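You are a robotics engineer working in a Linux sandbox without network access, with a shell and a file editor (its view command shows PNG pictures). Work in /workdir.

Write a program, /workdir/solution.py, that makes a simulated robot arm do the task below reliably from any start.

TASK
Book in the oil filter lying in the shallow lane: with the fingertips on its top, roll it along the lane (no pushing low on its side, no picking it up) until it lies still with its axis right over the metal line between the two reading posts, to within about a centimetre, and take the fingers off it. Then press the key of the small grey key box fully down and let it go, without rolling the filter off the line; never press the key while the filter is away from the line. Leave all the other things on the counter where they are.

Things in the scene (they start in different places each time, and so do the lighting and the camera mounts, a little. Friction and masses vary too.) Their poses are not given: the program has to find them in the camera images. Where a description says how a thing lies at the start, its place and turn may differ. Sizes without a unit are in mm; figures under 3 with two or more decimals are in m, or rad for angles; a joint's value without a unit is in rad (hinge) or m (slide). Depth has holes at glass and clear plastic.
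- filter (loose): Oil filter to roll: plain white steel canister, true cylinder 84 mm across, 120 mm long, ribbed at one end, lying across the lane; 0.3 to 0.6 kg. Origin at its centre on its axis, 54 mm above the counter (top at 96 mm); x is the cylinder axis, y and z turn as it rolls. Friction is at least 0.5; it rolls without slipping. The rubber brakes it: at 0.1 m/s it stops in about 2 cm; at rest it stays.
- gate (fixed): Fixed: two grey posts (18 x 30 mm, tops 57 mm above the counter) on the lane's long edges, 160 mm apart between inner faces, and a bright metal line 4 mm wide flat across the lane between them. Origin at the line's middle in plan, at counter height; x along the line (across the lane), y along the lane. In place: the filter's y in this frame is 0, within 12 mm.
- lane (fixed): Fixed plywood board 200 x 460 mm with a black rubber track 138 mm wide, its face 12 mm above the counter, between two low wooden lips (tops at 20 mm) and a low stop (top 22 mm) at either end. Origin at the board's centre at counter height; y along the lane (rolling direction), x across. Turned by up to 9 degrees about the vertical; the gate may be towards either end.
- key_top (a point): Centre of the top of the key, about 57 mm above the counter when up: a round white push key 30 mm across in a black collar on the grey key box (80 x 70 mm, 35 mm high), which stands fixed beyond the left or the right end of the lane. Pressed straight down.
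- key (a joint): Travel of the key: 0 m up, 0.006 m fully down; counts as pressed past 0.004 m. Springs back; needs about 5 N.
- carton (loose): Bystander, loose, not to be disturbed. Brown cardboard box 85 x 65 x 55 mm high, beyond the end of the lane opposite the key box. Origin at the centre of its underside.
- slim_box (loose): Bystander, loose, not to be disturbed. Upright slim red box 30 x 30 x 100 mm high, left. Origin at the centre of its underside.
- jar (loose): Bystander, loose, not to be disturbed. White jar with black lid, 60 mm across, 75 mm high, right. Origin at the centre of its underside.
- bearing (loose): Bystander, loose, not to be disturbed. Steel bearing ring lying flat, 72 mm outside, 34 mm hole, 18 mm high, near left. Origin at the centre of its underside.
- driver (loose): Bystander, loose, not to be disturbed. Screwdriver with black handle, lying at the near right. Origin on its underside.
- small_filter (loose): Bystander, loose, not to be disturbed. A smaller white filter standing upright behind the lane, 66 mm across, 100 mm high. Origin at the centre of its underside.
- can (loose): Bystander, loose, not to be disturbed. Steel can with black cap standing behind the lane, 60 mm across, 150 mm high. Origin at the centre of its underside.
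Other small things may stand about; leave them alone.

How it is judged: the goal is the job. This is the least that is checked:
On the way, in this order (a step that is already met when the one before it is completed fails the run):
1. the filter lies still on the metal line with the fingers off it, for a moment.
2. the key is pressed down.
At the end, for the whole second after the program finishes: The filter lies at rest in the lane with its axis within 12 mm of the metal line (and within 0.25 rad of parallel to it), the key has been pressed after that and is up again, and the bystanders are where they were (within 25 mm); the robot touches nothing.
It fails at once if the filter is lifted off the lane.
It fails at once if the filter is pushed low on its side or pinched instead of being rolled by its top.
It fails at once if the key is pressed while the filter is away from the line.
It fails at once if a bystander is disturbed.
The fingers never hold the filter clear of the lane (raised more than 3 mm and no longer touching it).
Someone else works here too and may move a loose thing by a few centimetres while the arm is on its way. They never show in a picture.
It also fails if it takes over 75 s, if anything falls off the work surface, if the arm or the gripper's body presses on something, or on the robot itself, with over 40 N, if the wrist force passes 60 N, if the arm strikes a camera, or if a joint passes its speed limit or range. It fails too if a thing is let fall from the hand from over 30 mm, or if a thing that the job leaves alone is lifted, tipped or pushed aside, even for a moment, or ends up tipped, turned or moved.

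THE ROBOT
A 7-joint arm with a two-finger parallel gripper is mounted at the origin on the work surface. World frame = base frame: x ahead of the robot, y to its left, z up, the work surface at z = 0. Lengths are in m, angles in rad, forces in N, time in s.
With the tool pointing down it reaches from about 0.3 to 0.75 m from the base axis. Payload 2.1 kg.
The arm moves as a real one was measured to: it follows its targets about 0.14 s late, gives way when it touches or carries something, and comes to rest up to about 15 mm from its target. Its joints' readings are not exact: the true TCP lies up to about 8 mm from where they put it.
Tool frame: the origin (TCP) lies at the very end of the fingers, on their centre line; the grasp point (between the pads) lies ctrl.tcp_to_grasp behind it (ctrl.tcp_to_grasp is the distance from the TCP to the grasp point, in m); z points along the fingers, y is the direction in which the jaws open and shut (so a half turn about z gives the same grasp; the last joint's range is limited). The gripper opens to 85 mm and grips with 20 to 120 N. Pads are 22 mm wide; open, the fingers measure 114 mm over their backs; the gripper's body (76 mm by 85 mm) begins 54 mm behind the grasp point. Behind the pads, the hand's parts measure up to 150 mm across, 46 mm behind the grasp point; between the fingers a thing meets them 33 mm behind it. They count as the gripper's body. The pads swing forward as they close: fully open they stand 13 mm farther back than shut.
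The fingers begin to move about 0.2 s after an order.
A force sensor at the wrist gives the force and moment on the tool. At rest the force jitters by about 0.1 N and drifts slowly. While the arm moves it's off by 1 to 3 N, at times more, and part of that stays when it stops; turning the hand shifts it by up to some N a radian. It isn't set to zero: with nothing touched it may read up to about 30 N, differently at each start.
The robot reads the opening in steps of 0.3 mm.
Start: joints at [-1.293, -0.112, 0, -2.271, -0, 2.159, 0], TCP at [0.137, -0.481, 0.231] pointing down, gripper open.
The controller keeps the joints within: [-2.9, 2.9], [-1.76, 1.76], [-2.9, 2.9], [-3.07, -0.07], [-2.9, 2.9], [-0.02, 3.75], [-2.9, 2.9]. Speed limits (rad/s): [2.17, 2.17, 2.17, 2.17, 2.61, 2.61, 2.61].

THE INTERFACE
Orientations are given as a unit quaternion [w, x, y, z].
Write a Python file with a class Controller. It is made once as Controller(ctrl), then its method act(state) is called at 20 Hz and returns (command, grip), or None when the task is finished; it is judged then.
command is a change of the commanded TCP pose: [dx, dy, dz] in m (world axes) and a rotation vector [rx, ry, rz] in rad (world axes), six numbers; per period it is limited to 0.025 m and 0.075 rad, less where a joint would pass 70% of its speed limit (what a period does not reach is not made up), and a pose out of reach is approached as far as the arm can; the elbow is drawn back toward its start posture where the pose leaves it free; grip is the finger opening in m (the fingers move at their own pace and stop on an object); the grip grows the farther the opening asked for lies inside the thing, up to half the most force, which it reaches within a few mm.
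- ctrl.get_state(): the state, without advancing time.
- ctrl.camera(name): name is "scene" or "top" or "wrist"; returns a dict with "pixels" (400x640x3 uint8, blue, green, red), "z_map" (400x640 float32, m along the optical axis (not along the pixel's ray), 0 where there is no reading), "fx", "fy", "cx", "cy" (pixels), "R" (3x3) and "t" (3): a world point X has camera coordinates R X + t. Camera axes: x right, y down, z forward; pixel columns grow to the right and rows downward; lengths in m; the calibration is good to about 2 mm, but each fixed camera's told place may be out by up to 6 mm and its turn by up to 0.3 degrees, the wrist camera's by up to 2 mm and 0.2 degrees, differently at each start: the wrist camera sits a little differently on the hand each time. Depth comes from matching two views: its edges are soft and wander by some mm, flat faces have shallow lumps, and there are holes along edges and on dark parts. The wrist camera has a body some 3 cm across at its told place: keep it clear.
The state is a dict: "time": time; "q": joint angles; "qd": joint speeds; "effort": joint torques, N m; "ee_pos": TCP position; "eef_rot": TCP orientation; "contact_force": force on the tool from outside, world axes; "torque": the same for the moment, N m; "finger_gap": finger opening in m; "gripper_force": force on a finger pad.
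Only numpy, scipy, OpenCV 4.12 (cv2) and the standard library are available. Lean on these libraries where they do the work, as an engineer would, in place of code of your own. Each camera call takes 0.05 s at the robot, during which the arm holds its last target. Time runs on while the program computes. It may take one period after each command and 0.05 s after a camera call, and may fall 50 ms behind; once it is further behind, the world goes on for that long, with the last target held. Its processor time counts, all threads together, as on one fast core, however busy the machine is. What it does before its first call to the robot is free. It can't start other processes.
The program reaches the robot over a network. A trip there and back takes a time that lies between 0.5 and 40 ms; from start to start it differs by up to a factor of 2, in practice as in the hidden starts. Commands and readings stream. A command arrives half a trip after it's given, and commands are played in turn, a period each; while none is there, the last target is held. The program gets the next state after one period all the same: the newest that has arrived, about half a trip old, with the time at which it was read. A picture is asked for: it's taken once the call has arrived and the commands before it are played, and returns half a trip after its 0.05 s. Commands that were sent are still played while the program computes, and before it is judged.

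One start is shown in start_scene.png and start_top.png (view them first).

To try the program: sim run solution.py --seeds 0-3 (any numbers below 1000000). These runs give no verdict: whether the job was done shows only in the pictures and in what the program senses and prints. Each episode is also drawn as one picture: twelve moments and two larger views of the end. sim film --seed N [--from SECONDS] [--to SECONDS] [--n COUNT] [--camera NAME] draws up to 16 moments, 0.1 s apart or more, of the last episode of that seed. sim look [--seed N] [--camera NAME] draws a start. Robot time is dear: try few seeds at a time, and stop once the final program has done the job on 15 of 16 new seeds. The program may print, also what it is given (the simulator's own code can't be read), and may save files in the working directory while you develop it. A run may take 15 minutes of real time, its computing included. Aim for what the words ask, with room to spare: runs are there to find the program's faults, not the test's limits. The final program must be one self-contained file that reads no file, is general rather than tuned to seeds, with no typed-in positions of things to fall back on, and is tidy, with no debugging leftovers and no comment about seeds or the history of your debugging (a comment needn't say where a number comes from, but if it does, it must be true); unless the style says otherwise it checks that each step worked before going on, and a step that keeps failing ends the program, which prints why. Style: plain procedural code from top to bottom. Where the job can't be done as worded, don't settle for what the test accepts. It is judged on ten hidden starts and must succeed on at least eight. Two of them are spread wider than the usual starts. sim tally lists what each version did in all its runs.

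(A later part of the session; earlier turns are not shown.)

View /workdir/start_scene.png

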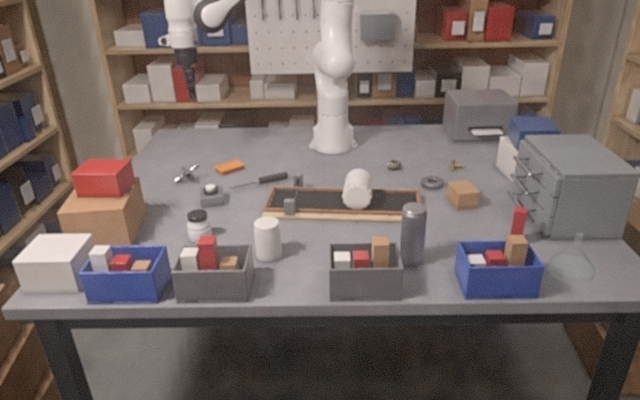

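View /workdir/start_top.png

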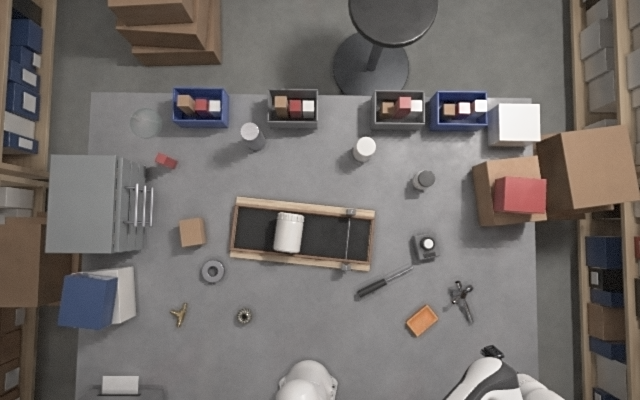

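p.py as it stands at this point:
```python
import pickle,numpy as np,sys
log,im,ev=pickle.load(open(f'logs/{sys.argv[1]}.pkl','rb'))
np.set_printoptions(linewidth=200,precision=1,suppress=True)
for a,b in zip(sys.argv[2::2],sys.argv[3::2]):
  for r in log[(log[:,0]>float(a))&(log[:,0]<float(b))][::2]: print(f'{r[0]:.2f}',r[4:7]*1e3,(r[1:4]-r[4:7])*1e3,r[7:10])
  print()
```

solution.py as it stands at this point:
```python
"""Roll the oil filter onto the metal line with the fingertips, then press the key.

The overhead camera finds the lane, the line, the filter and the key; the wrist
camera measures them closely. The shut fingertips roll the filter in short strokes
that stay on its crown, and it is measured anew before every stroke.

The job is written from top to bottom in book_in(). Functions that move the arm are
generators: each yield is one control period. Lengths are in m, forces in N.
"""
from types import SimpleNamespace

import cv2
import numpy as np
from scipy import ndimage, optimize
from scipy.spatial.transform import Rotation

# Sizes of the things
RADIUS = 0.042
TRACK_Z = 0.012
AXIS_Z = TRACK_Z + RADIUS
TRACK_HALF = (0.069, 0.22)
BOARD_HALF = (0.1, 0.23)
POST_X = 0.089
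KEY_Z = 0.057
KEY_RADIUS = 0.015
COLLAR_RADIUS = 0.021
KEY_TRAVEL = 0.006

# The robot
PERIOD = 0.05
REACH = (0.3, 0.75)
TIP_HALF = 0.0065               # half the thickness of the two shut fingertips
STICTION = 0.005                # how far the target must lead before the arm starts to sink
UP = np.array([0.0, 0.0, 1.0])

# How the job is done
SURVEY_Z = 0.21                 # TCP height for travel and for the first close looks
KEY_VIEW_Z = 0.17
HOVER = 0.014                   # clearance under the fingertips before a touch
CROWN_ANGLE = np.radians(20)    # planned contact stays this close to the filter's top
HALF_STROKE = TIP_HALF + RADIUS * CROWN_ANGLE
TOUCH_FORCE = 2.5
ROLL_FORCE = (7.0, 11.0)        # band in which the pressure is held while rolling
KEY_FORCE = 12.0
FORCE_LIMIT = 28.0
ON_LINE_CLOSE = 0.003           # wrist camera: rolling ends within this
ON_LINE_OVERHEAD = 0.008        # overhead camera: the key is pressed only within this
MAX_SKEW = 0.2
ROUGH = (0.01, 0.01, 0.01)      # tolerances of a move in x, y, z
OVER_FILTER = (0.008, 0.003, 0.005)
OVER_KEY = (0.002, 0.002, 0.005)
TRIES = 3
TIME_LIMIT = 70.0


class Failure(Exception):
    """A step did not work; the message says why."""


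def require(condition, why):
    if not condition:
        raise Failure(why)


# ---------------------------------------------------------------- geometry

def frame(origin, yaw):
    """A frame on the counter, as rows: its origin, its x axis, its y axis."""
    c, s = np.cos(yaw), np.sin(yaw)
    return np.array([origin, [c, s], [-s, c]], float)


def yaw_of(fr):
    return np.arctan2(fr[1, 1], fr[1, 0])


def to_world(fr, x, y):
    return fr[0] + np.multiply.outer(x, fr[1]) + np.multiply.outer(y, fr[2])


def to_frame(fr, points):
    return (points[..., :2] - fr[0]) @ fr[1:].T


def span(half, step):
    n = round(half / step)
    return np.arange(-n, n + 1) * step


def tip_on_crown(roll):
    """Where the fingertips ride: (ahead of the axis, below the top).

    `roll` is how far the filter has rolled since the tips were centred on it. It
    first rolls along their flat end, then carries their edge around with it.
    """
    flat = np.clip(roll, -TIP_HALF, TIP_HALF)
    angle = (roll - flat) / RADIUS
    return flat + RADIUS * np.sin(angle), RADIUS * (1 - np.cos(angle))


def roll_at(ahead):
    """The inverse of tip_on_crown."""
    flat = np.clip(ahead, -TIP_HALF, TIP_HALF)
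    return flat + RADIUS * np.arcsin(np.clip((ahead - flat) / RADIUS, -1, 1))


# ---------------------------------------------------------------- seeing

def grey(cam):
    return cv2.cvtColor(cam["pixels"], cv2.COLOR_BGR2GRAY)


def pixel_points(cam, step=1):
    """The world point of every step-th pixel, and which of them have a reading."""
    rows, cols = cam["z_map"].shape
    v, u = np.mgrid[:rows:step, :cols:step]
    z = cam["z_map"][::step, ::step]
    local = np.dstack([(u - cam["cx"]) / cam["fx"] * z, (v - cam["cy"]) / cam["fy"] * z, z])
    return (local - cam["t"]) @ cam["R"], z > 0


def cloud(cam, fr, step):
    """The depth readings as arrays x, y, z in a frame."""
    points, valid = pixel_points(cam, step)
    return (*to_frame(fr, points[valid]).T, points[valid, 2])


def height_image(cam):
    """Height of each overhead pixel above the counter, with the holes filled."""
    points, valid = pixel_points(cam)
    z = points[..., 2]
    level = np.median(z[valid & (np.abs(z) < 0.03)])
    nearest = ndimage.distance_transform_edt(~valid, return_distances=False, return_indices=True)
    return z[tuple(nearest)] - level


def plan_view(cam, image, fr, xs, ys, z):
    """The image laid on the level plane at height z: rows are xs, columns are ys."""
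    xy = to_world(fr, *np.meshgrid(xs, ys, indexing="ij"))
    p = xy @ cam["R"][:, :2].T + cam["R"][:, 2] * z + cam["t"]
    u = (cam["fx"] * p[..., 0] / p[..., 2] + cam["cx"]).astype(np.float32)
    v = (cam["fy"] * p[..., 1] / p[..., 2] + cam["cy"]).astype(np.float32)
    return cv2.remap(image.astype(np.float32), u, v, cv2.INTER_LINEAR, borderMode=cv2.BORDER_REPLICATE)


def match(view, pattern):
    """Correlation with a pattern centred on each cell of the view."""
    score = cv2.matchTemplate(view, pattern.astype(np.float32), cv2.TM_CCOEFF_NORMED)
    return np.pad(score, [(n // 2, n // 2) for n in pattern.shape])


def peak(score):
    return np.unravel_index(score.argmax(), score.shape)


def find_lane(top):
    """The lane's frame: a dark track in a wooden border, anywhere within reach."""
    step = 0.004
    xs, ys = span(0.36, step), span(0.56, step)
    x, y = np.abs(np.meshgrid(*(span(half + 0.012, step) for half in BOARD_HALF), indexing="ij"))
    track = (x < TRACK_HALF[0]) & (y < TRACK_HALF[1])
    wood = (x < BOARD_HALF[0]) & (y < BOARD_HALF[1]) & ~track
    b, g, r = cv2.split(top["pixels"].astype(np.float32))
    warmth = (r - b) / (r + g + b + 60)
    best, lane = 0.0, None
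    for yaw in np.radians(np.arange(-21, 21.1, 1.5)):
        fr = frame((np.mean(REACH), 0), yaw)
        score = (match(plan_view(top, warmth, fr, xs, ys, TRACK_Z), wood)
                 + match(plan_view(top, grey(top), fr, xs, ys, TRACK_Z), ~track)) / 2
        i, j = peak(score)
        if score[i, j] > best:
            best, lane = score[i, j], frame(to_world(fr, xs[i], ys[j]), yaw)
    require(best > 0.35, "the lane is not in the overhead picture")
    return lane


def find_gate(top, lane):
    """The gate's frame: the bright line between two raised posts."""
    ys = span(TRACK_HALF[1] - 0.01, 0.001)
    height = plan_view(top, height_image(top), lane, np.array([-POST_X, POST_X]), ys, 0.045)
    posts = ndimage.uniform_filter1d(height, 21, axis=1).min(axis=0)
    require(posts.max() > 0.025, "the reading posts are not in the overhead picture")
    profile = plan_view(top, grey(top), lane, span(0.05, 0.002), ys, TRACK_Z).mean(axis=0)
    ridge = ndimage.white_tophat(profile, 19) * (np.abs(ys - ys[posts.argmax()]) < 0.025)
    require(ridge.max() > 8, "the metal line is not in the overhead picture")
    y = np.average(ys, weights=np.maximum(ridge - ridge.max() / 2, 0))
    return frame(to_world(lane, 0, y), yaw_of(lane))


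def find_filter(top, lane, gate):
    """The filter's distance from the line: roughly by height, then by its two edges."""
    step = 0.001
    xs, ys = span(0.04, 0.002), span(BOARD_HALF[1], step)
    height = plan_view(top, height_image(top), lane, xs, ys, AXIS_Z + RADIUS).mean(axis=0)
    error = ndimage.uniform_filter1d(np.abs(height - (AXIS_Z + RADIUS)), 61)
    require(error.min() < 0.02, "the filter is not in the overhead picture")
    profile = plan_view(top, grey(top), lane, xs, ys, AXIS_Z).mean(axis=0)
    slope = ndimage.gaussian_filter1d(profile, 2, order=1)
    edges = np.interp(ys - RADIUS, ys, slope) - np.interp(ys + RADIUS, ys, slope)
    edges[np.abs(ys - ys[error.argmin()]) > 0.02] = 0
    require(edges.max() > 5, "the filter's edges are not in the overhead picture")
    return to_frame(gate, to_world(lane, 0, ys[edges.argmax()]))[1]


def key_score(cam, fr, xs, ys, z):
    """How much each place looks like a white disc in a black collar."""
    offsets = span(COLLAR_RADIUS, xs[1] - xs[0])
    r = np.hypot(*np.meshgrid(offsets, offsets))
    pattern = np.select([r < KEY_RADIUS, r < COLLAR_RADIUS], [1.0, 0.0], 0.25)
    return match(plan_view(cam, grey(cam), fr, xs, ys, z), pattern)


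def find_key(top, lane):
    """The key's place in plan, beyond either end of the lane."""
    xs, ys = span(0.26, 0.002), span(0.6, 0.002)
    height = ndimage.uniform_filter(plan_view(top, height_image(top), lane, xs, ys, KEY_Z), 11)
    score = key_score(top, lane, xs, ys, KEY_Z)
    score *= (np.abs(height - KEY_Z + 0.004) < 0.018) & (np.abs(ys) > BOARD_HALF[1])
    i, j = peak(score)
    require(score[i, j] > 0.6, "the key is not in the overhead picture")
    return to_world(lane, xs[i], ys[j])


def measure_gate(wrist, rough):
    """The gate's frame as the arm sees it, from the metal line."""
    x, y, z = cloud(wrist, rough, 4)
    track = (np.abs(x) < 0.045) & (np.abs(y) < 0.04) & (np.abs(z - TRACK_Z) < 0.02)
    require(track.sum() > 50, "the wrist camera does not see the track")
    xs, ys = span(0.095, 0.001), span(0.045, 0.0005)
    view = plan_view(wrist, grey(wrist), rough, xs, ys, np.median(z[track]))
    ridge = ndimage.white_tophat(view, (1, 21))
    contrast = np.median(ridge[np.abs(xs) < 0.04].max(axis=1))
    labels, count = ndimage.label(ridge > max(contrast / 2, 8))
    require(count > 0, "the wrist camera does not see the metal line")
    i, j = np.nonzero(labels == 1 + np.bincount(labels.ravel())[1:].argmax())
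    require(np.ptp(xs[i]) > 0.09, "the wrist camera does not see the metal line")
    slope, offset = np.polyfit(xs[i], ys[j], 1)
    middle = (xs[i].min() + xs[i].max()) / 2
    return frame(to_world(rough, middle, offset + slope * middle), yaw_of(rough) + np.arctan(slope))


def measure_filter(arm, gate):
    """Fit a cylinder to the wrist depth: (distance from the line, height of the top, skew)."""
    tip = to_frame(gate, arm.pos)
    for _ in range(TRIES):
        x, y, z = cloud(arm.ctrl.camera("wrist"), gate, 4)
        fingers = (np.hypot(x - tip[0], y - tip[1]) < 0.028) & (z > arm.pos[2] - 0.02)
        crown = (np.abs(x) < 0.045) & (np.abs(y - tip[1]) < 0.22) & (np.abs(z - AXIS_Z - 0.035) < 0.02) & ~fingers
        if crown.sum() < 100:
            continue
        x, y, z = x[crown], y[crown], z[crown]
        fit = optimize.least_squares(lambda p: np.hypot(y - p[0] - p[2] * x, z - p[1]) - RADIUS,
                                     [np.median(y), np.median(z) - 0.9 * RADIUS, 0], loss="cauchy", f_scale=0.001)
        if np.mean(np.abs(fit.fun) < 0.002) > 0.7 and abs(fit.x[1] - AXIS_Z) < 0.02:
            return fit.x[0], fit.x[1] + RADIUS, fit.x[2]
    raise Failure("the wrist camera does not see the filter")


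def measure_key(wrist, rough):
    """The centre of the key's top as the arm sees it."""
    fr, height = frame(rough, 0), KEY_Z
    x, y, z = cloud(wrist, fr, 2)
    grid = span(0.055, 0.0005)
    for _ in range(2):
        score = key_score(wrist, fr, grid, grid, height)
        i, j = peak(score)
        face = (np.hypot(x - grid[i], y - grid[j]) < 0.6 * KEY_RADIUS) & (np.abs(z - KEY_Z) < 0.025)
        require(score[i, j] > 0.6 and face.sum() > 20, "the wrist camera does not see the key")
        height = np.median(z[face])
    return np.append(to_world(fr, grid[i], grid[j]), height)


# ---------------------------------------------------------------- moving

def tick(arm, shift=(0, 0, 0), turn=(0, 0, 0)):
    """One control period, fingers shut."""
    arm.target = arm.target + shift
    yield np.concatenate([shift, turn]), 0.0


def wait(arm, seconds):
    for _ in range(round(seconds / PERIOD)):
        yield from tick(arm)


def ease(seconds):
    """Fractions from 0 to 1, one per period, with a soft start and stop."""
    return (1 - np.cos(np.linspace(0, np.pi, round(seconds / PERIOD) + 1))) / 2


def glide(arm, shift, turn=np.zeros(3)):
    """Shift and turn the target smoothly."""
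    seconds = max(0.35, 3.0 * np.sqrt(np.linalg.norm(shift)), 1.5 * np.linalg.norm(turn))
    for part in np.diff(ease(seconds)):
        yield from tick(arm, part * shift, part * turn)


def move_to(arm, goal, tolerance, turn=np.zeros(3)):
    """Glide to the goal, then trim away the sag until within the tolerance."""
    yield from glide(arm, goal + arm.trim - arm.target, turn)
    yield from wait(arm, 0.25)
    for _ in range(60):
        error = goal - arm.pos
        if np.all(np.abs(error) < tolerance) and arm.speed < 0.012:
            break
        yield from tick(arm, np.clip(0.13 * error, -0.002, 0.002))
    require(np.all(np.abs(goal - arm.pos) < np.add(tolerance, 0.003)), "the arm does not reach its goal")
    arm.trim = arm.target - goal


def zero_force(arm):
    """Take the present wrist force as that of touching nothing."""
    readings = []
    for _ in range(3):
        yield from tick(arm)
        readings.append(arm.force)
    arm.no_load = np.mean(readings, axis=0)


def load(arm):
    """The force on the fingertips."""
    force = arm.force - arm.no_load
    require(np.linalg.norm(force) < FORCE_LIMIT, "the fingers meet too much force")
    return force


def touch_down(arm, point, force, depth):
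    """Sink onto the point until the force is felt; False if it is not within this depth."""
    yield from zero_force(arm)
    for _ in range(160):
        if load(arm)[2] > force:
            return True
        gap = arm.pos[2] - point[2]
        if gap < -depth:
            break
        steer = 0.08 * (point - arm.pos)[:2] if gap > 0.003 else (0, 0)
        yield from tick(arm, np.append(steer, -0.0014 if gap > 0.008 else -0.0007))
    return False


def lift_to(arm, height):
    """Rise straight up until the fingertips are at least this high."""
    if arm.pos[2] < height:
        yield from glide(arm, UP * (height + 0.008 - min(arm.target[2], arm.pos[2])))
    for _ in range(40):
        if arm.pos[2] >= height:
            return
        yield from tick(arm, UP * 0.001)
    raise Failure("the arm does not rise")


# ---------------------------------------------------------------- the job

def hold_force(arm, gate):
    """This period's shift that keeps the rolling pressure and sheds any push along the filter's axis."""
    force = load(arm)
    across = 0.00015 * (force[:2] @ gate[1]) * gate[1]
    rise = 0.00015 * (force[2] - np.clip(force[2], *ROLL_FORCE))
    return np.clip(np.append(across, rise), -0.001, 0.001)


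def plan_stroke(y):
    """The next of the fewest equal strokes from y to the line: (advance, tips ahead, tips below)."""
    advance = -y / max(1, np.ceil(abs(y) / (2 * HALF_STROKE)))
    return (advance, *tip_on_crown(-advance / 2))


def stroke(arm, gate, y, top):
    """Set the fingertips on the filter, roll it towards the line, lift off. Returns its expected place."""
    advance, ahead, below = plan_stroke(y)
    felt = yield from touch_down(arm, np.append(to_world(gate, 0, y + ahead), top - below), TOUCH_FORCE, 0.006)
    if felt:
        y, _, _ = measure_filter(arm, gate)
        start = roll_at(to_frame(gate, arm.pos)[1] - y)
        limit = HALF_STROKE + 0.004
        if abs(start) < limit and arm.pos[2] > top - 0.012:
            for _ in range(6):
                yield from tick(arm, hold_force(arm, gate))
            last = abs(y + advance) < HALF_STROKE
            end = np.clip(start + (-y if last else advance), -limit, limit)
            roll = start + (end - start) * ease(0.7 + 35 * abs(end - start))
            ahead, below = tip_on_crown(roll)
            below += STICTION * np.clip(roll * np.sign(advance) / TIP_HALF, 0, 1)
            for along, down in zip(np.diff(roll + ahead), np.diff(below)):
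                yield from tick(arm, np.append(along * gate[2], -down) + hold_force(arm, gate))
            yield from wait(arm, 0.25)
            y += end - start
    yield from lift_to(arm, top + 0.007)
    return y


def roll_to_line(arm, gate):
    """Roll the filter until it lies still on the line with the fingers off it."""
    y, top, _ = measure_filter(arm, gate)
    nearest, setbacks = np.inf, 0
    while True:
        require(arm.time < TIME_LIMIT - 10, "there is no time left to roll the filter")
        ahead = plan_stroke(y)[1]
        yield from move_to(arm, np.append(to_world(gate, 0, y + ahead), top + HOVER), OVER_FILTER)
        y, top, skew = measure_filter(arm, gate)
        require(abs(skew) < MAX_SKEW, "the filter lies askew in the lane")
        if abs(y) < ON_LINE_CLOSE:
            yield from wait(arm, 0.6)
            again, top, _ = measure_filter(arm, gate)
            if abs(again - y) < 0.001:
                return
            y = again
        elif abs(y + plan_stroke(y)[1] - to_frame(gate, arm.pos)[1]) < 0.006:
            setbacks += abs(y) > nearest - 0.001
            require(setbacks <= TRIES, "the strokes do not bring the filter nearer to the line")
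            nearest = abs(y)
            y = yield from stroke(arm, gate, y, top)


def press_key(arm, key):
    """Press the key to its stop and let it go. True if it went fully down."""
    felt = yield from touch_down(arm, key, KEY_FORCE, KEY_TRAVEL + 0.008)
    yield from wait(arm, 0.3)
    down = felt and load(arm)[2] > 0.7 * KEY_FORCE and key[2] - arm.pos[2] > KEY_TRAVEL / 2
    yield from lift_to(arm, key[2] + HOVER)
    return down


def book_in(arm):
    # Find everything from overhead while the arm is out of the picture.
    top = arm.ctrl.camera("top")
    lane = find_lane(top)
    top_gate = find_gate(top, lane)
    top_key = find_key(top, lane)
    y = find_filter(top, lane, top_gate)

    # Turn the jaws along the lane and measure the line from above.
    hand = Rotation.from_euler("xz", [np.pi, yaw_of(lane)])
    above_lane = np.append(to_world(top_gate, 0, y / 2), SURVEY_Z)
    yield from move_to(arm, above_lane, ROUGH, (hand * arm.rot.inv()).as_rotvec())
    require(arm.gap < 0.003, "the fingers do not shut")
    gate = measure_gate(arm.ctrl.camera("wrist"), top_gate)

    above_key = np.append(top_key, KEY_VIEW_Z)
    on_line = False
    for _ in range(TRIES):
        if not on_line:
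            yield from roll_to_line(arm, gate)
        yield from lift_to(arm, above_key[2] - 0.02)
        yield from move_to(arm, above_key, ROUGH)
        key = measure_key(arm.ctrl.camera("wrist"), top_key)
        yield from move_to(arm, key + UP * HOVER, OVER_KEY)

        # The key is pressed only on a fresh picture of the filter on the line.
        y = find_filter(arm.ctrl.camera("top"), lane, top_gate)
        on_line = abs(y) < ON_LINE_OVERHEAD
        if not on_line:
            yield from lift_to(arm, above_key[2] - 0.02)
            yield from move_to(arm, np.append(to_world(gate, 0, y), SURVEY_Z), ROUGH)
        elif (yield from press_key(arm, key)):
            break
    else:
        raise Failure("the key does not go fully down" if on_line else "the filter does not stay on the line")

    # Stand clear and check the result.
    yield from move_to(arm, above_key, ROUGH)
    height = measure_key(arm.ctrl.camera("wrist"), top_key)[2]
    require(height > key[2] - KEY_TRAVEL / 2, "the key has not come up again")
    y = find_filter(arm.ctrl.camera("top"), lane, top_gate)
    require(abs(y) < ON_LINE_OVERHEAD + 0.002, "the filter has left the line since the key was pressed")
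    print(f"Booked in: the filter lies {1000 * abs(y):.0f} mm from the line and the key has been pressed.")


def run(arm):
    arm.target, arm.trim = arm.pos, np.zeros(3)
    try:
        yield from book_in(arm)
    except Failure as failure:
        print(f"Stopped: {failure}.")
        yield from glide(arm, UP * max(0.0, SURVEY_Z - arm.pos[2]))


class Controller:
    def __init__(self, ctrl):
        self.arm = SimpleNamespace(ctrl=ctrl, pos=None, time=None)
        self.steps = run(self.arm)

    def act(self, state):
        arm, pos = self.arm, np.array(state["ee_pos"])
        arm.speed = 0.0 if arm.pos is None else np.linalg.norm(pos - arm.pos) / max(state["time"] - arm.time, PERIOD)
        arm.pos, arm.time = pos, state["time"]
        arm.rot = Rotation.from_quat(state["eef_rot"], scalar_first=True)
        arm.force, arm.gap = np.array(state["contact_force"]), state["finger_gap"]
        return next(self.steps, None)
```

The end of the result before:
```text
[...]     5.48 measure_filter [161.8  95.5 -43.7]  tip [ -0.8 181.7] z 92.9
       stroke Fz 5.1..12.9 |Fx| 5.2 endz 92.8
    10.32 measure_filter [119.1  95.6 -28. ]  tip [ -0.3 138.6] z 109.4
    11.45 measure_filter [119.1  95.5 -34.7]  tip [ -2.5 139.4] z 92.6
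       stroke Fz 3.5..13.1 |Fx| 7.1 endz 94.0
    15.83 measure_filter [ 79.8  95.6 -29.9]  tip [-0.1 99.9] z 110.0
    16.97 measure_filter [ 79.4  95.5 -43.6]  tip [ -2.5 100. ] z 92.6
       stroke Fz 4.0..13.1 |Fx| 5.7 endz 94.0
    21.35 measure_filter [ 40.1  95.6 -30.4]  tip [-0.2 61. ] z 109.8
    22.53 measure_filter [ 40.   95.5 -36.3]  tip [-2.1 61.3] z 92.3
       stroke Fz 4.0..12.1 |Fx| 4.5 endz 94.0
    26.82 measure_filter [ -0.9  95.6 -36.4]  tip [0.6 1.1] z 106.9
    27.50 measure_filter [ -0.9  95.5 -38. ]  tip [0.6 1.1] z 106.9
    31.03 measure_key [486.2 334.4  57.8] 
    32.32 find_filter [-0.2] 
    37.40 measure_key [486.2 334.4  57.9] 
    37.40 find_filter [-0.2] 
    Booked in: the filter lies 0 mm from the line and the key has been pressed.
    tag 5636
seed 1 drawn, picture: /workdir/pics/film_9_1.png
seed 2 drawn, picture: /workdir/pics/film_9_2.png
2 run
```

```bash
cd /workdir; python3 p.py 5636 11 16 ; python3 p.py 18346 23.5 28.7
```

```text
11.05 [513.8 -18.9 101.7] [ 6.9  2.8 -6.8] [-0.   0.1  0.4]
11.15 [513.2 -19.2  98.9] [ 7.9  2.8 -5.4] [-0.1  0.1  0. ]
11.25 [513.2 -19.6  96.3] [ 8.2  3.  -4.1] [-0.3  0.  -0. ]
11.35 [513.5 -20.   94.1] [ 7.9  3.4 -3.4] [-0.1 -0.2  0. ]
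11.45 [513.8 -20.2  92.6] [ 7.3  3.6 -2.9] [-1.7  0.6  4.7]
11.63 [514.  -19.   92.6] [ 6.7  2.4 -4.5] [-1.3  0.6  1.7]
11.73 [514.  -18.9  92.5] [ 6.4  2.4 -5.8] [-1.1  0.4  2.5]
11.83 [514.  -18.9  92.4] [ 6.   2.3 -6.9] [-1.3  0.6  3.5]
11.93 [514.  -18.7  92.4] [ 5.4  1.3 -7.6] [-1.4  0.9  4. ]
12.03 [514.1 -18.4  92.3] [ 4.7 -0.6 -8. ] [-1.6  1.   4.6]
12.13 [514.1 -18.5  92.2] [ 3.8 -2.9 -8.3] [-1.9  1.4  4.9]
12.23 [514.1 -19.1  92.2] [ 2.6 -5.5 -8. ] [-2.6  1.8  7.5]
12.33 [514.  -20.   92.2] [ 0.9 -8.4 -7.6] [-4.3  2.9 10.9]
12.43 [514.1 -21.1  92.4] [ -1.5 -11.7  -7. ] [-6.2  3.4 12.4]
12.53 [513.9 -23.   92.7] [ -3.9 -14.6  -6.4] [-7.1  3.7 12.9]
12.63 [513.2 -26.3  93.3] [ -5.7 -16.6  -6.6] [-5.5  2.7 11.9]
12.73 [512.4 -31.2  94. ] [ -7.  -17.2  -7. ] [-4.2  2.4 11.5]
12.83 [511.4 -37.3  94.6] [ -7.9 -16.9  -7.6] [-3.6  2.3 11.2]
12.93 [510.2 -44.2  95.1] [ -8.5 -15.7  -9.8] [-3.2  1.1 10.5]
13.03 [509.1 -51.6  95.3] [ -8.8 -14.  -12.3] [-2.8  0.8 10.9]
13.13 [508.  -58.8  95.4] [ -9.4 -12.2 -13. ] [-3.3  0.9 12.8]
13.23 [507.  -65.2  95.4] [ -9.9 -10.7 -12.6] [-3.   0.8 13.1]
13.33 [506.2 -71.   95.5] [-10.4  -9.5 -12.4] [-2.5  0.6 12.4]
13.43 [505.4 -76.2  95.4] [-10.7  -8.1 -12.4] [-2.3  0.4 11.9]
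13.53 [504.6 -81.3  95.2] [-10.9  -6.3 -12.4] [-1.9  0.2 11.8]
13.63 [503.9 -86.   95. ] [-10.9  -4.  -12.4] [-1.  -0.7 11. ]
13.73 [503.2 -90.1  94.7] [-10.6  -1.6 -12.3] [-0.9 -0.8 10.2]
13.83 [502.7 -93.3  94.4] [-10.3   0.8 -12.2] [-0.4 -1.2  9.8]
13.93 [502.4 -95.4  94.1] [-10.    2.8 -11.9] [-0.1 -1.2  9.4]
14.03 [502.2 -96.5  94. ] [ -9.9   3.9 -11.8] [-0.2 -1.3  9. ]
14.13 [502.1 -96.9  94. ] [ -9.8   4.2 -11.8] [-0.2 -1.2  9.4]
14.23 [502.1 -96.9  94. ] [-9.8  4.2 -9. ] [-0.3 -1.1  9.5]
14.33 [502.1 -96.9  94. ] [-9.8  4.2 -1.9] [-0.3 -0.9  9.6]
14.43 [502.2 -96.9  94.1] [-9.9  4.3  6.7] [-0.3 -0.9  6.1]
14.53 [502.3 -96.9  94.4] [-9.9  4.3 13.5] [ 0.2 -0.2  1.9]
14.63 [501.2 -96.7  94.9] [-8.9  4.1 15.7] [ 0.   0.1 -0. ]
14.73 [499.7 -96.5  96.8] [-7.4  3.8 15.8] [-0.1  0.1 -0.1]
14.83 [499.2 -96.4 100. ] [-6.9  3.7 14.6] [-0.2 -0.1  0. ]
14.93 [499.  -96.3 103.3] [-6.3  4.2 12.3] [-0.1  0.1 -0.2]
15.03 [498.8 -96.3 105.9] [-3.6  8.2  9.1] [-0.1 -0.2  0.3]
15.13 [498.9 -96.  107.5] [ 0.9 15.1  6.5] [-0.3 -0.3  0.6]
15.23 [499.4 -93.6 107.7] [ 5.9 21.4  5. ] [-0.  -0.6  0.2]
15.33 [500.5 -88.3 107.7] [10.1 24.2  3.8] [-0.3 -0.1  0.4]
15.43 [502.5 -80.6 108.2] [11.8 22.3  2.4] [-0.2 -0.4  0.2]
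15.53 [505.6 -71.9 109.5] [ 9.9 15.6  0.9] [-0.3 -0.1 -0.2]
15.63 [508.9 -64.4 110.4] [ 6.6  8.2 -0.1] [-0.   0.6  0.4]
15.73 [510.9 -60.4 110.5] [ 4.6  4.2 -0.1] [0.3 0.5 0.5]
15.83 [511.7 -59.8 110. ] [3.9 3.6 0.4] [-0.  -0.4  0.2]

23.52 [515.7   4.3  99.2] [ 2.9 -0.6 -4.8] [ 0.2 -0.  -0. ]
23.62 [516.    4.2  98.2] [ 3.4 -0.6 -5.2] [ 0.1 -0.   0.2]
23.72 [516.2   4.1  96.7] [ 3.2 -0.5 -5.1] [-0.1 -0.1 -0.1]
23.82 [516.4   4.   95. ] [ 3.1 -0.5 -4.8] [ 0.  -0.3  0.1]
23.92 [516.5   4.   93.4] [ 2.7 -0.5 -4.2] [-1.6  0.5  5.5]
24.10 [516.6   4.   93.4] [ 2.  -0.6 -4.5] [-2.4  0.5  5.7]
24.20 [516.6   4.   93.4] [ 1.3 -0.6 -5. ] [-2.3  0.7  5.7]
24.30 [516.6   4.   93.4] [ 0.7 -0.8 -5.3] [-2.2  0.6  5.8]
24.40 [516.6   4.   93.4] [ 0.2 -1.8 -5.6] [-2.1  0.7  5.6]
24.50 [516.6   4.   93.4] [-0.2 -3.6 -5.7] [-2.3  0.8  5.5]
24.60 [516.6   3.8  93.4] [-0.5 -6.  -5.8] [-2.3  0.9  5.8]
24.70 [516.7   3.   93.4] [-0.7 -8.6 -5.5] [-2.4  1.5  7.7]
24.80 [516.9   1.3  93.6] [ -1.  -10.9  -5.3] [-2.6  1.5  9. ]
24.90 [517.2  -1.5  94. ] [ -1.3 -12.8  -5.3] [-2.1  1.4  8.7]
25.00 [517.7  -5.4  94.4] [ -1.5 -13.9  -5.6] [-1.4  0.9  8.7]
25.10 [518.4 -10.6  94.9] [ -1.6 -14.2  -6. ] [-0.7  0.8  8.9]
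25.20 [519.1 -16.5  95.2] [ -1.7 -14.   -6.3] [-0.2  0.5  7.9]
25.30 [519.9 -22.7  95.6] [ -1.2 -13.4  -7.4] [1.8 0.4 3. ]
25.40 [520.4 -28.8  95.6] [ -0.2 -13.  -10.8] [2.3 0.4 2.6]
25.50 [521.1 -34.5  95.6] [  0.4 -12.7 -14. ] [2.  0.3 4. ]
25.60 [521.9 -40.   95.6] [  0.9 -12.4 -15.2] [1.3 0.4 6.5]
25.70 [522.7 -45.5  95.6] [  1.2 -11.7 -15.4] [1.4 0.1 7. ]
25.80 [523.5 -51.   95.5] [  1.2 -10.4 -15.5] [0.2 0.1 7.4]
25.90 [524.2 -56.5  95.2] [  1.2  -8.5 -15.6] [ 0.7 -0.   7.3]
26.00 [524.9 -61.5  94.8] [  1.   -6.4 -15.5] [ 0.2 -0.5  7.6]
26.10 [525.5 -65.9  94.3] [  0.8  -4.1 -15.3] [ 0.5 -0.8  7.4]
26.20 [526.  -69.4  93.9] [  0.5  -1.9 -15. ] [ 0.2 -0.8  7.4]
26.30 [526.4 -72.   93.5] [  0.2   0.3 -14.7] [ 0.1 -1.3  7.6]
26.40 [526.6 -73.7  93.2] [ -0.    2.  -14.4] [-0.  -1.3  7.4]
26.50 [526.7 -74.5  93.1] [ -0.1   2.8 -14.3] [-0.1 -1.3  7.4]
26.60 [526.8 -74.7  93.1] [ -0.2   3.  -13.6] [-0.2 -1.3  7.6]
26.70 [526.8 -74.7  93.1] [-0.2  3.  -8.6] [-0.2 -1.3  7.4]
26.80 [526.9 -74.7  93.1] [-0.3  3.  -0.4] [-0.9 -1.3  6.7]
26.90 [527.  -74.8  93.3] [-0.3  3.1  8.5] [-0.9 -0.8  4.5]
27.00 [526.7 -74.8  93.8] [-0.1  3.1 14.9] [ 0.1 -0.  -0. ]
27.10 [526.4 -74.8  94.9] [ 0.2  3.1 16.4] [-0.2 -0.1 -0.5]
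27.20 [527.4 -75.   97.5] [-0.8  3.2 15.8] [ 0.1 -0.1 -0.1]
27.30 [528.6 -75.1 100.6] [-2.   3.4 14.8] [ 0.1  0.  -0.1]
27.40 [529.1 -75.2 103.2] [-2.5  3.5 14.1] [ 0.2  0.2 -0.1]
27.50 [529.1 -75.2 105.4] [-2.7  5.9 11.6] [-0.2 -0.1 -0. ]
27.60 [529.  -75.  107.1] [-3.1 11.8  9.1] [ 0.1 -0.2 -0. ]
27.70 [529.2 -73.4 108. ] [-3.9 17.2  7.3] [ 0.  -0.5  0.2]
27.80 [529.7 -69.5 108.1] [-4.8 17.8  6.6] [-0.4 -0.6 -0.2]
27.90 [530.4 -64.  108. ] [-5.5 12.9  6.6] [ 0.  -0.1 -0.3]
28.00 [530.9 -59.2 108. ] [-6.   8.1  6.6] [0.1 0.1 0.1]
28.10 [531.2 -56.9 108. ] [-6.3  5.8  6.6] [0.3 0.4 0. ]
28.20 [531.2 -56.7 108. ] [-6.9  6.6  7.2] [ 0.1 -0.  -0.1]
28.30 [531.2 -56.6 108. ] [-7.5  7.7  7.8] [ 0.2 -0.  -0.1]
28.40 [531.1 -56.6 108. ] [-7.9  8.7  8.5] [ 0.2 -0.2 -0.3]
28.50 [531.  -56.2 107.9] [-8.4  9.3  9.1] [ 0.2 -0.2  0. ]
28.60 [530.9 -55.4 108. ] [-8.6  9.   9.4] [ 0.1 -0.3 -0.1]
```

```bash
cd /workdir; sed -i 's/ROUGH = (0.01, 0.01, 0.01) /ROUGH = (0.01, 0.01, 0.005)/; s/across = 0.00015/across = 0.0002/' solution.py; cat solution.py dbg_tail.py > dbg.py; sim run dbg.py --seeds 10-15 | grep -v "measure_filter" 
```

```text
seed 10: ran (49.5 s, 0.28 s of it while the program computed)
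  peaks (forces smoothed over 0.04 s; joint_speed as a share of its limit): {'wrist_N': 14.26, 'joint_speed': 0.27}
  printed:
    0.00 find_gate [ 538.2 -142.   994.5 -104.5  104.5  994.5] 
    0.00 find_key [514.7 399.3] 
    0.00 find_filter [209.8] 
    3.04 measure_gate [ 543.7 -138.   995.3  -96.5   96.5  995.3] 
       stroke Fz 4.7..11.7 |Fx| 5.3 endz 92.3
       stroke Fz 3.2..12.3 |Fx| 4.3 endz 92.9
       stroke Fz 4.9..10.3 |Fx| 4.4 endz 94.4
       stroke Fz 5.6..10.0 |Fx| 4.7 endz 94.5
       stroke Fz 3.8..8.3 |Fx| 4.7 endz 94.4
       stroke Fz 2.9..8.6 |Fx| 4.4 endz 94.2
    40.99 measure_key [510.7 405.3  56.1] 
    42.77 find_filter [-0.2] 
    47.96 measure_key [510.7 405.3  56. ] 
    47.96 find_filter [-0.2] 
    Booked in: the filter lies 0 mm from the line and the key has been pressed.
    tag 31117
seed 11: ran (38.57 s, 0.22 s of it while the program computed)
  peaks (forces smoothed over 0.04 s; joint_speed as a share of its limit): {'wrist_N': 14.34, 'joint_speed': 0.32}
  printed:
    0.00 find_gate [ 495.5  112.7  991.4 -130.5  130.5  991.4] 
    0.00 find_key [441.4 422.5] 
    0.00 find_filter [-148.9] 
    2.94 measure_gate [ 506.1  120.6  991.3 -131.4  131.4  991.3] 
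       stroke Fz 4.2..8.7 |Fx| 3.0 endz 92.8
       stroke Fz 2.0..10.2 |Fx| 2.7 endz 93.2
       stroke Fz 1.8..9.4 |Fx| 2.6 endz 93.2
       stroke Fz 2.1..9.6 |Fx| 2.5 endz 92.9
    30.02 measure_key [446.9 431.5  56.9] 
    31.87 find_filter [1.1] 
    37.06 measure_key [446.9 432.   56.8] 
    37.06 find_filter [1.1] 
    Booked in: the filter lies 1 mm from the line and the key has been pressed.
    tag 80169
seed 12: ran (50.95 s, 0.24 s of it while the program computed)
  peaks (forces smoothed over 0.04 s; joint_speed as a share of its limit): {'wrist_N': 14.39, 'joint_speed': 0.27}
  printed:
    0.00 find_gate [ 550.6 -100.4  994.5 -104.5  104.5  994.5] 
    0.00 find_key [516.6 379. ] 
    0.00 find_filter [200.2] 
    3.11 measure_gate [554.9 -98.2 995.9 -90.4  90.4 995.9] 
       stroke Fz 3.1..12.7 |Fx| 5.4 endz 93.4
       stroke Fz 2.9..13.6 |Fx| 4.7 endz 93.5
       stroke Fz 3.2..13.6 |Fx| 5.2 endz 93.0
       stroke Fz 3.0..13.1 |Fx| 6.6 endz 92.8
       stroke Fz 3.8..12.3 |Fx| 5.1 endz 95.0
       stroke Fz 3.2..13.4 |Fx| 4.1 endz 95.3
    42.23 measure_key [510.6 383.5  58.5] 
    44.08 find_filter [2.2] 
    49.46 measure_key [510.6 383.5  58.6] 
    49.46 find_filter [2.2] 
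    Booked in: the filter lies 2 mm from the line and the key has been pressed.
    tag 40356
seed 13: ran (42.73 s, 0.21 s of it while the program computed)
  peaks (forces smoothed over 0.04 s; joint_speed as a share of its limit): {'wrist_N': 13.82, 'joint_speed': 0.3}
  printed:
    0.00 find_gate [592.3 -62.3 996.9 -78.5  78.5 996.9] 
    0.00 find_key [538.  394.2] 
    0.00 find_filter [162.8] 
    3.48 measure_gate [588.8 -56.1 997.8 -66.1  66.1 997.8] 
       stroke Fz 2.7..12.9 |Fx| 4.9 endz 93.5
       stroke Fz 4.1..13.4 |Fx| 5.6 endz 94.1
       stroke Fz 3.6..12.9 |Fx| 5.3 endz 92.8
       stroke Fz 3.8..13.0 |Fx| 5.8 endz 94.0
    33.80 measure_key [529.5 399.7  58.6] 
    35.74 find_filter [-1.2] 
    41.23 measure_key [529.5 399.7  58.3] 
    41.23 find_filter [-1.2] 
    Booked in: the filter lies 1 mm from the line and the key has been pressed.
    tag 23873
seed 14: ran (44.71 s, 0.29 s of it while the program computed)
  peaks (forces smoothed over 0.04 s; joint_speed as a share of its limit): {'wrist_N': 14.48, 'joint_speed': 0.27}
  printed:
    0.00 find_gate [ 577.8   71.5  994.5  104.5 -104.5  994.5] 
    0.00 find_key [ 541.1 -344.2] 
    0.00 find_filter [-170.6] 
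    3.46 measure_gate [ 583.5   74.6  993.5  114.1 -114.1  993.5] 
       stroke Fz 2.7..12.5 |Fx| 6.2 endz 94.2
       stroke Fz 2.9..12.7 |Fx| 6.7 endz 93.1
       stroke Fz 3.0..13.3 |Fx| 6.7 endz 93.3
       stroke Fz 3.0..13.0 |Fx| 7.3 endz 92.9
       stroke Fz 3.5..13.1 |Fx| 6.4 endz 92.7
    36.30 measure_key [ 548.1 -343.2   57.6] 
    37.99 find_filter [0.4] 
    43.23 measure_key [ 548.6 -343.2   57.4] 
    43.23 find_filter [0.4] 
    Booked in: the filter lies 0 mm from the line and the key has been pressed.
    tag 67922
seed 15: ran (50.81 s, 0.18 s of it while the program computed)
  peaks (forces smoothed over 0.04 s; joint_speed as a share of its limit): {'wrist_N': 13.55, 'joint_speed': 0.27}
  printed:
    0.00 find_gate [ 596.2   81.4  991.4 -130.5  130.5  991.4] 
    0.00 find_key [575.4 352.4] 
    0.00 find_filter [-210.] 
    3.35 measure_gate [ 602.5   83.1  991.8 -128.1  128.1  991.8] 
       stroke Fz 4.7..12.7 |Fx| 4.5 endz 93.6
       stroke Fz 3.3..12.1 |Fx| 5.5 endz 94.1
       stroke Fz 3.4..11.9 |Fx| 4.3 endz 94.5
       stroke Fz 3.5..10.5 |Fx| 3.7 endz 94.2
       stroke Fz 3.3..8.6 |Fx| 2.7 endz 94.1
       stroke Fz 3.4..9.4 |Fx| 3.1 endz 94.3
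    41.97 measure_key [573.9 356.4  58.4] 
    43.90 find_filter [-1.] 
    49.33 measure_key [573.9 356.4  58.1] 
    49.33 find_filter [-0.] 
    Booked in: the filter lies 0 mm from the line and the key has been pressed.
    tag 27106
seed 10 drawn, picture: /workdir/pics/film_15_10.png
seed 11 drawn, picture: /workdir/pics/film_15_11.png
seed 12 drawn, picture: /workdir/pics/film_15_12.png
seed 13 drawn, picture: /workdir/pics/film_15_13.png
seed 14 drawn, picture: /workdir/pics/film_15_14.png
seed 15 drawn, picture: /workdir/pics/film_15_15.png
6 run
```

```bash
cd /workdir; sim tally | tail -4; cat > m.py <<'E'
import pickle,glob,sys,re,numpy as np,solution as S
from solution import *
np.set_printoptions(linewidth=220,precision=2,suppress=True)
def req(c,why):
    L=sys._getframe(1).f_locals;n=sys._getframe(1).f_code.co_name
    if n=='find_lane':o['lane']=L['best']
    if n=='find_gate':
        o['posts']=L['posts'].max()*1e3
        if 'ridge' in L:o['ridge']=L['ridge'].max()
    if n=='find_filter':
        o['ferr']=max(o.get('ferr',0),L['error'].min()*1e3)
        if 'edges' in L:o['edges']=min(o.get('edges',99),L['edges'].max())
    if n=='find_key':
        s=L['score'].copy();i,j=L['i'],L['j'];o['key']=s[i,j];o['kh']=L['height'][i,j]*1e3;s[i-12:i+13,j-12:j+13]=0;o['key2']=s.max()
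    if n=='measure_gate' and 'contrast' in L:
        o['con']=L['contrast']
        if 'i' in L:o['len']=np.ptp(L['xs'][L['i']])*1e3
    if n=='measure_key':o['wkey']=L['score'].max()
S.require=req
for f in sorted(glob.glob('logs/*.pkl')):
    log,im,ev=pickle.load(open(f,'rb'));o={}
    tops=[c for n,t,c in im if n=='top'];ws=[c for n,t,c in im if n=='wrist']
    L=find_lane(tops[0]);G=find_gate(tops[0],L);k=find_key(tops[0],L)
    for c in tops:find_filter(c,L,G)
    measure_gate(ws[0],G);measure_key(ws[-1],k)
    print(f,{a:round(float(b),2) for a,b in o.items()})
    print('    ',np.array([r[0]*1e3 for t,n,r in ev if n=='measure_filter']).round().astype(int),'skew',np.array([r[2] for t,n,r in ev if n=='measure_filter'])[[1,-1]])
E
python3 m.py
```

View /workdir/pics/film_15_15.png

```text
version 3, dbg.py: 2 runs, on seeds 0-1; peak wrist force 16 N, highest fall 0 mm, largest shift of a thing to be left alone 0 mm
version 4, dbg.py: 2 runs, on seeds 1-2; peak wrist force 16 N, highest fall 0 mm, largest shift of a thing to be left alone 0 mm
version 5, dbg.py: 6 runs, on seeds 10-15; peak wrist force 14 N, highest fall 0 mm, largest shift of a thing to be left alone 0 mm
The program as it stands hasn't run.
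logs/18346.pkl {'lane': 0.59, 'posts': 44.12, 'ridge': 92.65, 'key': 0.91, 'kh': 52.13, 'key2': 0.51, 'ferr': 8.43, 'edges': 40.2, 'con': 154.48, 'len': 134.0, 'wkey': 0.94}
     [155 156 156 115 115  77  77  38  38  -2  -2] skew [-0.01 -0.01]
logs/19131.pkl {'lane': 0.59, 'posts': 44.12, 'ridge': 92.65, 'key': 0.91, 'kh': 52.13, 'key2': 0.51, 'ferr': 8.58, 'edges': 40.2, 'con': 153.58, 'len': 134.0, 'wkey': 0.94}
     [155 155 156 120 120  81  81  42  42   1   1] skew [-0.01 -0.01]
logs/23873.pkl {'lane': 0.67, 'posts': 50.55, 'ridge': 112.54, 'key': 0.8, 'kh': 57.23, 'key2': 0.54, 'ferr': 7.29, 'edges': 25.76, 'con': 159.68, 'len': 134.0, 'wkey': 0.93}
     [162 162 162 122 123  83  83  40  39  -2  -2] skew [-0.03 -0.04]
logs/27106.pkl {'lane': 0.61, 'posts': 36.18, 'ridge': 97.69, 'key': 0.91, 'kh': 50.13, 'key2': 0.62, 'ferr': 9.1, 'edges': 30.14, 'con': 176.19, 'len': 136.0, 'wkey': 0.91}
     [-211 -211 -212 -169 -169 -134 -134 -101 -100  -68  -68  -35  -35   -1   -1] skew [-0.02 -0.02]
logs/31117.pkl {'lane': 0.63, 'posts': 50.86, 'ridge': 63.82, 'key': 0.9, 'kh': 56.92, 'key2': 0.48, 'ferr': 7.73, 'edges': 22.07, 'con': 170.01, 'len': 136.0, 'wkey': 0.95}
     [210 210 211 169 169 127 127  96  96  65  65  34  34   0   0] skew [0.03 0.02]
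logs/40356.pkl {'lane': 0.62, 'posts': 47.63, 'ridge': 158.58, 'key': 0.91, 'kh': 51.08, 'key2': 0.42, 'ferr': 7.37, 'edges': 35.37, 'con': 209.02, 'len': 136.0, 'wkey': 0.93}
     [201 201 201 162 162 123 123  84  83  43  43  43  20  20   1   1] skew [-0.03 -0.03]
logs/47423.pkl {'lane': 0.62, 'posts': 31.81, 'ridge': 112.27, 'key': 0.88, 'kh': 56.03, 'key2': 0.5, 'ferr': 7.79, 'edges': 35.27, 'con': 162.41, 'len': 134.0, 'wkey': 0.95}
     [162 163 163 124 124  84  84  44  44  44  21  21   2   2] skew [0.02 0.02]
logs/5636.pkl {'lane': 0.6, 'posts': 50.96, 'ridge': 138.73, 'key': 0.89, 'kh': 52.97, 'key2': 0.51, 'ferr': 7.45, 'edges': 32.61, 'con': 143.81, 'len': 136.0, 'wkey': 0.92}
     [161 162 162 119 119  80  79  40  40  -1  -1] skew [-0.04 -0.04]
logs/67922.pkl {'lane': 0.61, 'posts': 45.79, 'ridge': 67.08, 'key': 0.91, 'kh': 52.08, 'key2': 0.51, 'ferr': 7.07, 'edges': 30.28, 'con': 158.82, 'len': 136.0, 'wkey': 0.86}
     [-170 -170 -171 -139 -139 -105 -105  -72  -72  -37  -38    0    0] skew [0.02 0.02]
logs/80169.pkl {'lane': 0.62, 'posts': 46.49, 'ridge': 58.12, 'key': 0.91, 'kh': 49.92, 'key2': 0.52, 'ferr': 7.7, 'edges': 31.86, 'con': 118.95, 'len': 137.0, 'wkey': 0.95}
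     [-149 -150 -151 -113 -114  -77  -77  -39  -39    0    0] skew [-0.03 -0.03]
```

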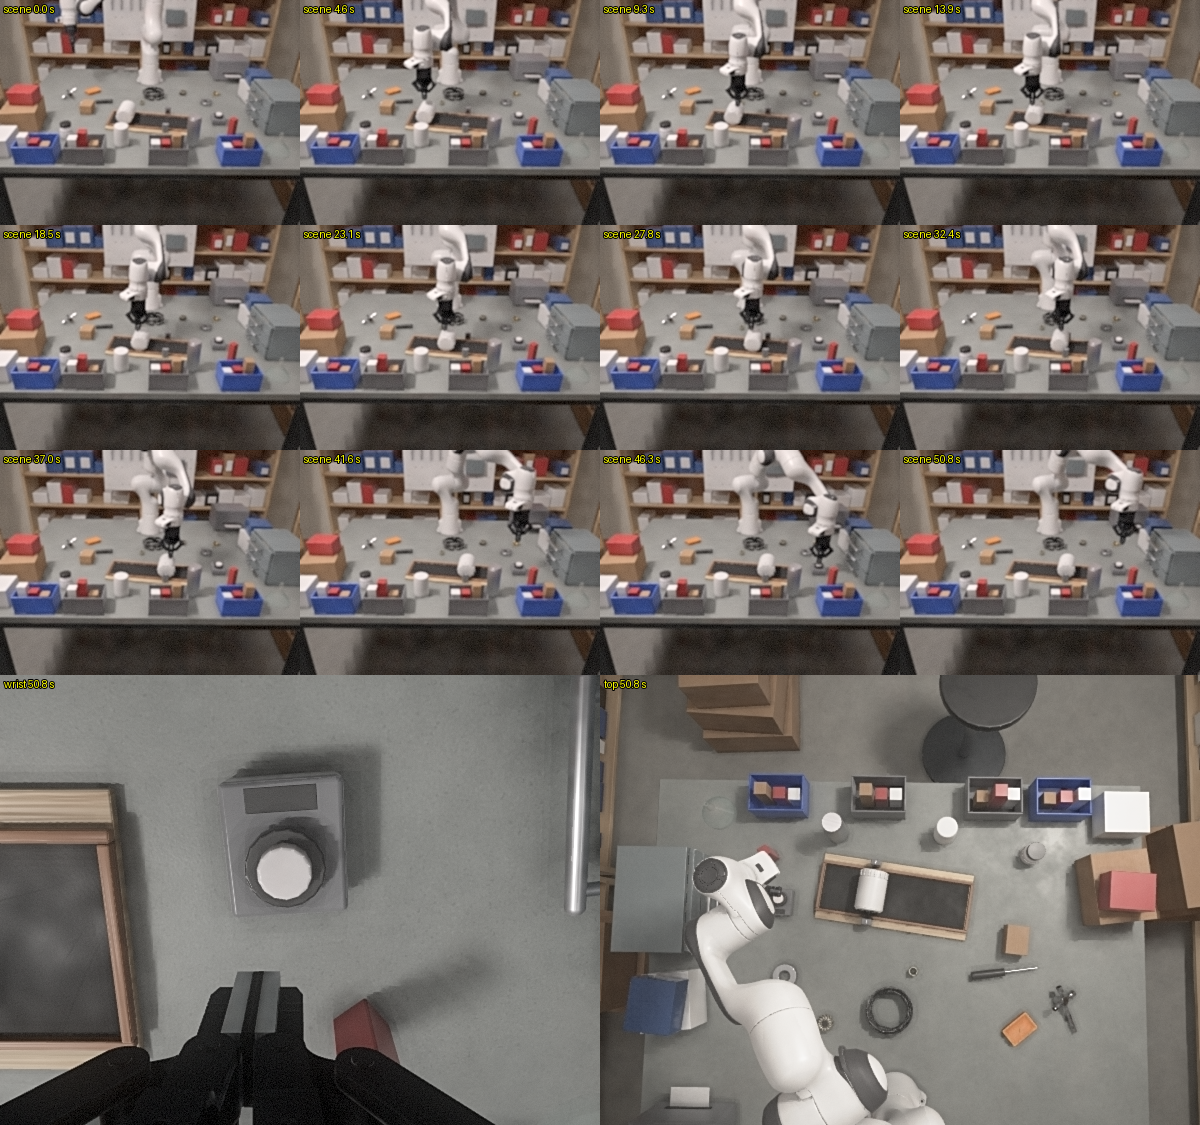

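```bash
cd /workdir; cat > c.py <<'E'
import pickle,glob,numpy as np
from solution import *
np.set_printoptions(linewidth=220,precision=0,suppress=True)
for f in sorted(glob.glob('logs/*.pkl')):
    log,im,ev=pickle.load(open(f,'rb'));c=im[0][2]
    k=[r for t,n,r in ev if n=='find_key'][0]
    P,v=pixel_points(c);P=P[v];out=[]
    for h in(.08,.115,.15,.2):
        Q=P[(P[:,2]>h)&(P[:,0]>.33)];d=np.hypot(*(Q[:,:2]-k).T);out.append(Q[np.argsort(d)[3]][:2]-k)
    print(f,k*1e3,*(np.array(out)*1e3))
Q=P[(P[:,2]>.08)&(P[:,1]>.42)&(P[:,1]<.56)&(P[:,0]>.36)&(P[:,0]<.66)]
for y in np.arange(.44,.56,.01):
    q=Q[abs(Q[:,1]-y)<.005]
    if len(q):print(round(y,2),q.min(0)*1e3,q.max(0)*1e3)
# shut hand's width from the wrist camera
w=[c for n,t,c in im if n=='wrist'][-1];P,v=pixel_points(w);P=P[v]-log[-1,4:7];P=P[P[:,2]>-.005]
for z in np.arange(0,.11,.01):
    q=P[abs(P[:,2]-z)<.005]
    if len(q):print(round(z,2),np.percentile(q[:,1],[.5,99.5])*1e3)
E
python3 c.py
```

```text
logs/18346.pkl [ 455. -338.] [  65. -215.] [  62. -221.] [  99. -212.] [ -17. 1009.]
logs/19131.pkl [ 455. -338.] [  65. -215.] [  62. -221.] [  99. -212.] [ -17. 1009.]
logs/23873.pkl [538. 394.] [ 12. 120.] [  3. 121.] [ 18. 121.] [ 72. 186.]
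logs/27106.pkl [575. 352.] [117.  26.] [ 30. 161.] [ 30. 161.] [-29. 210.]
Traceback (most recent call last):
  File "/workdir/c.py", line 9, in <module>
    Q=P[(P[:,2]>h)&(P[:,0]>.33)];d=np.hypot(*(Q[:,:2]-k).T);out.append(Q[np.argsort(d)[3]][:2]-k)
                                                                         ~~~~~~~~~~~~~^^^
IndexError: index 3 is out of bounds for axis 0 with size 0
```

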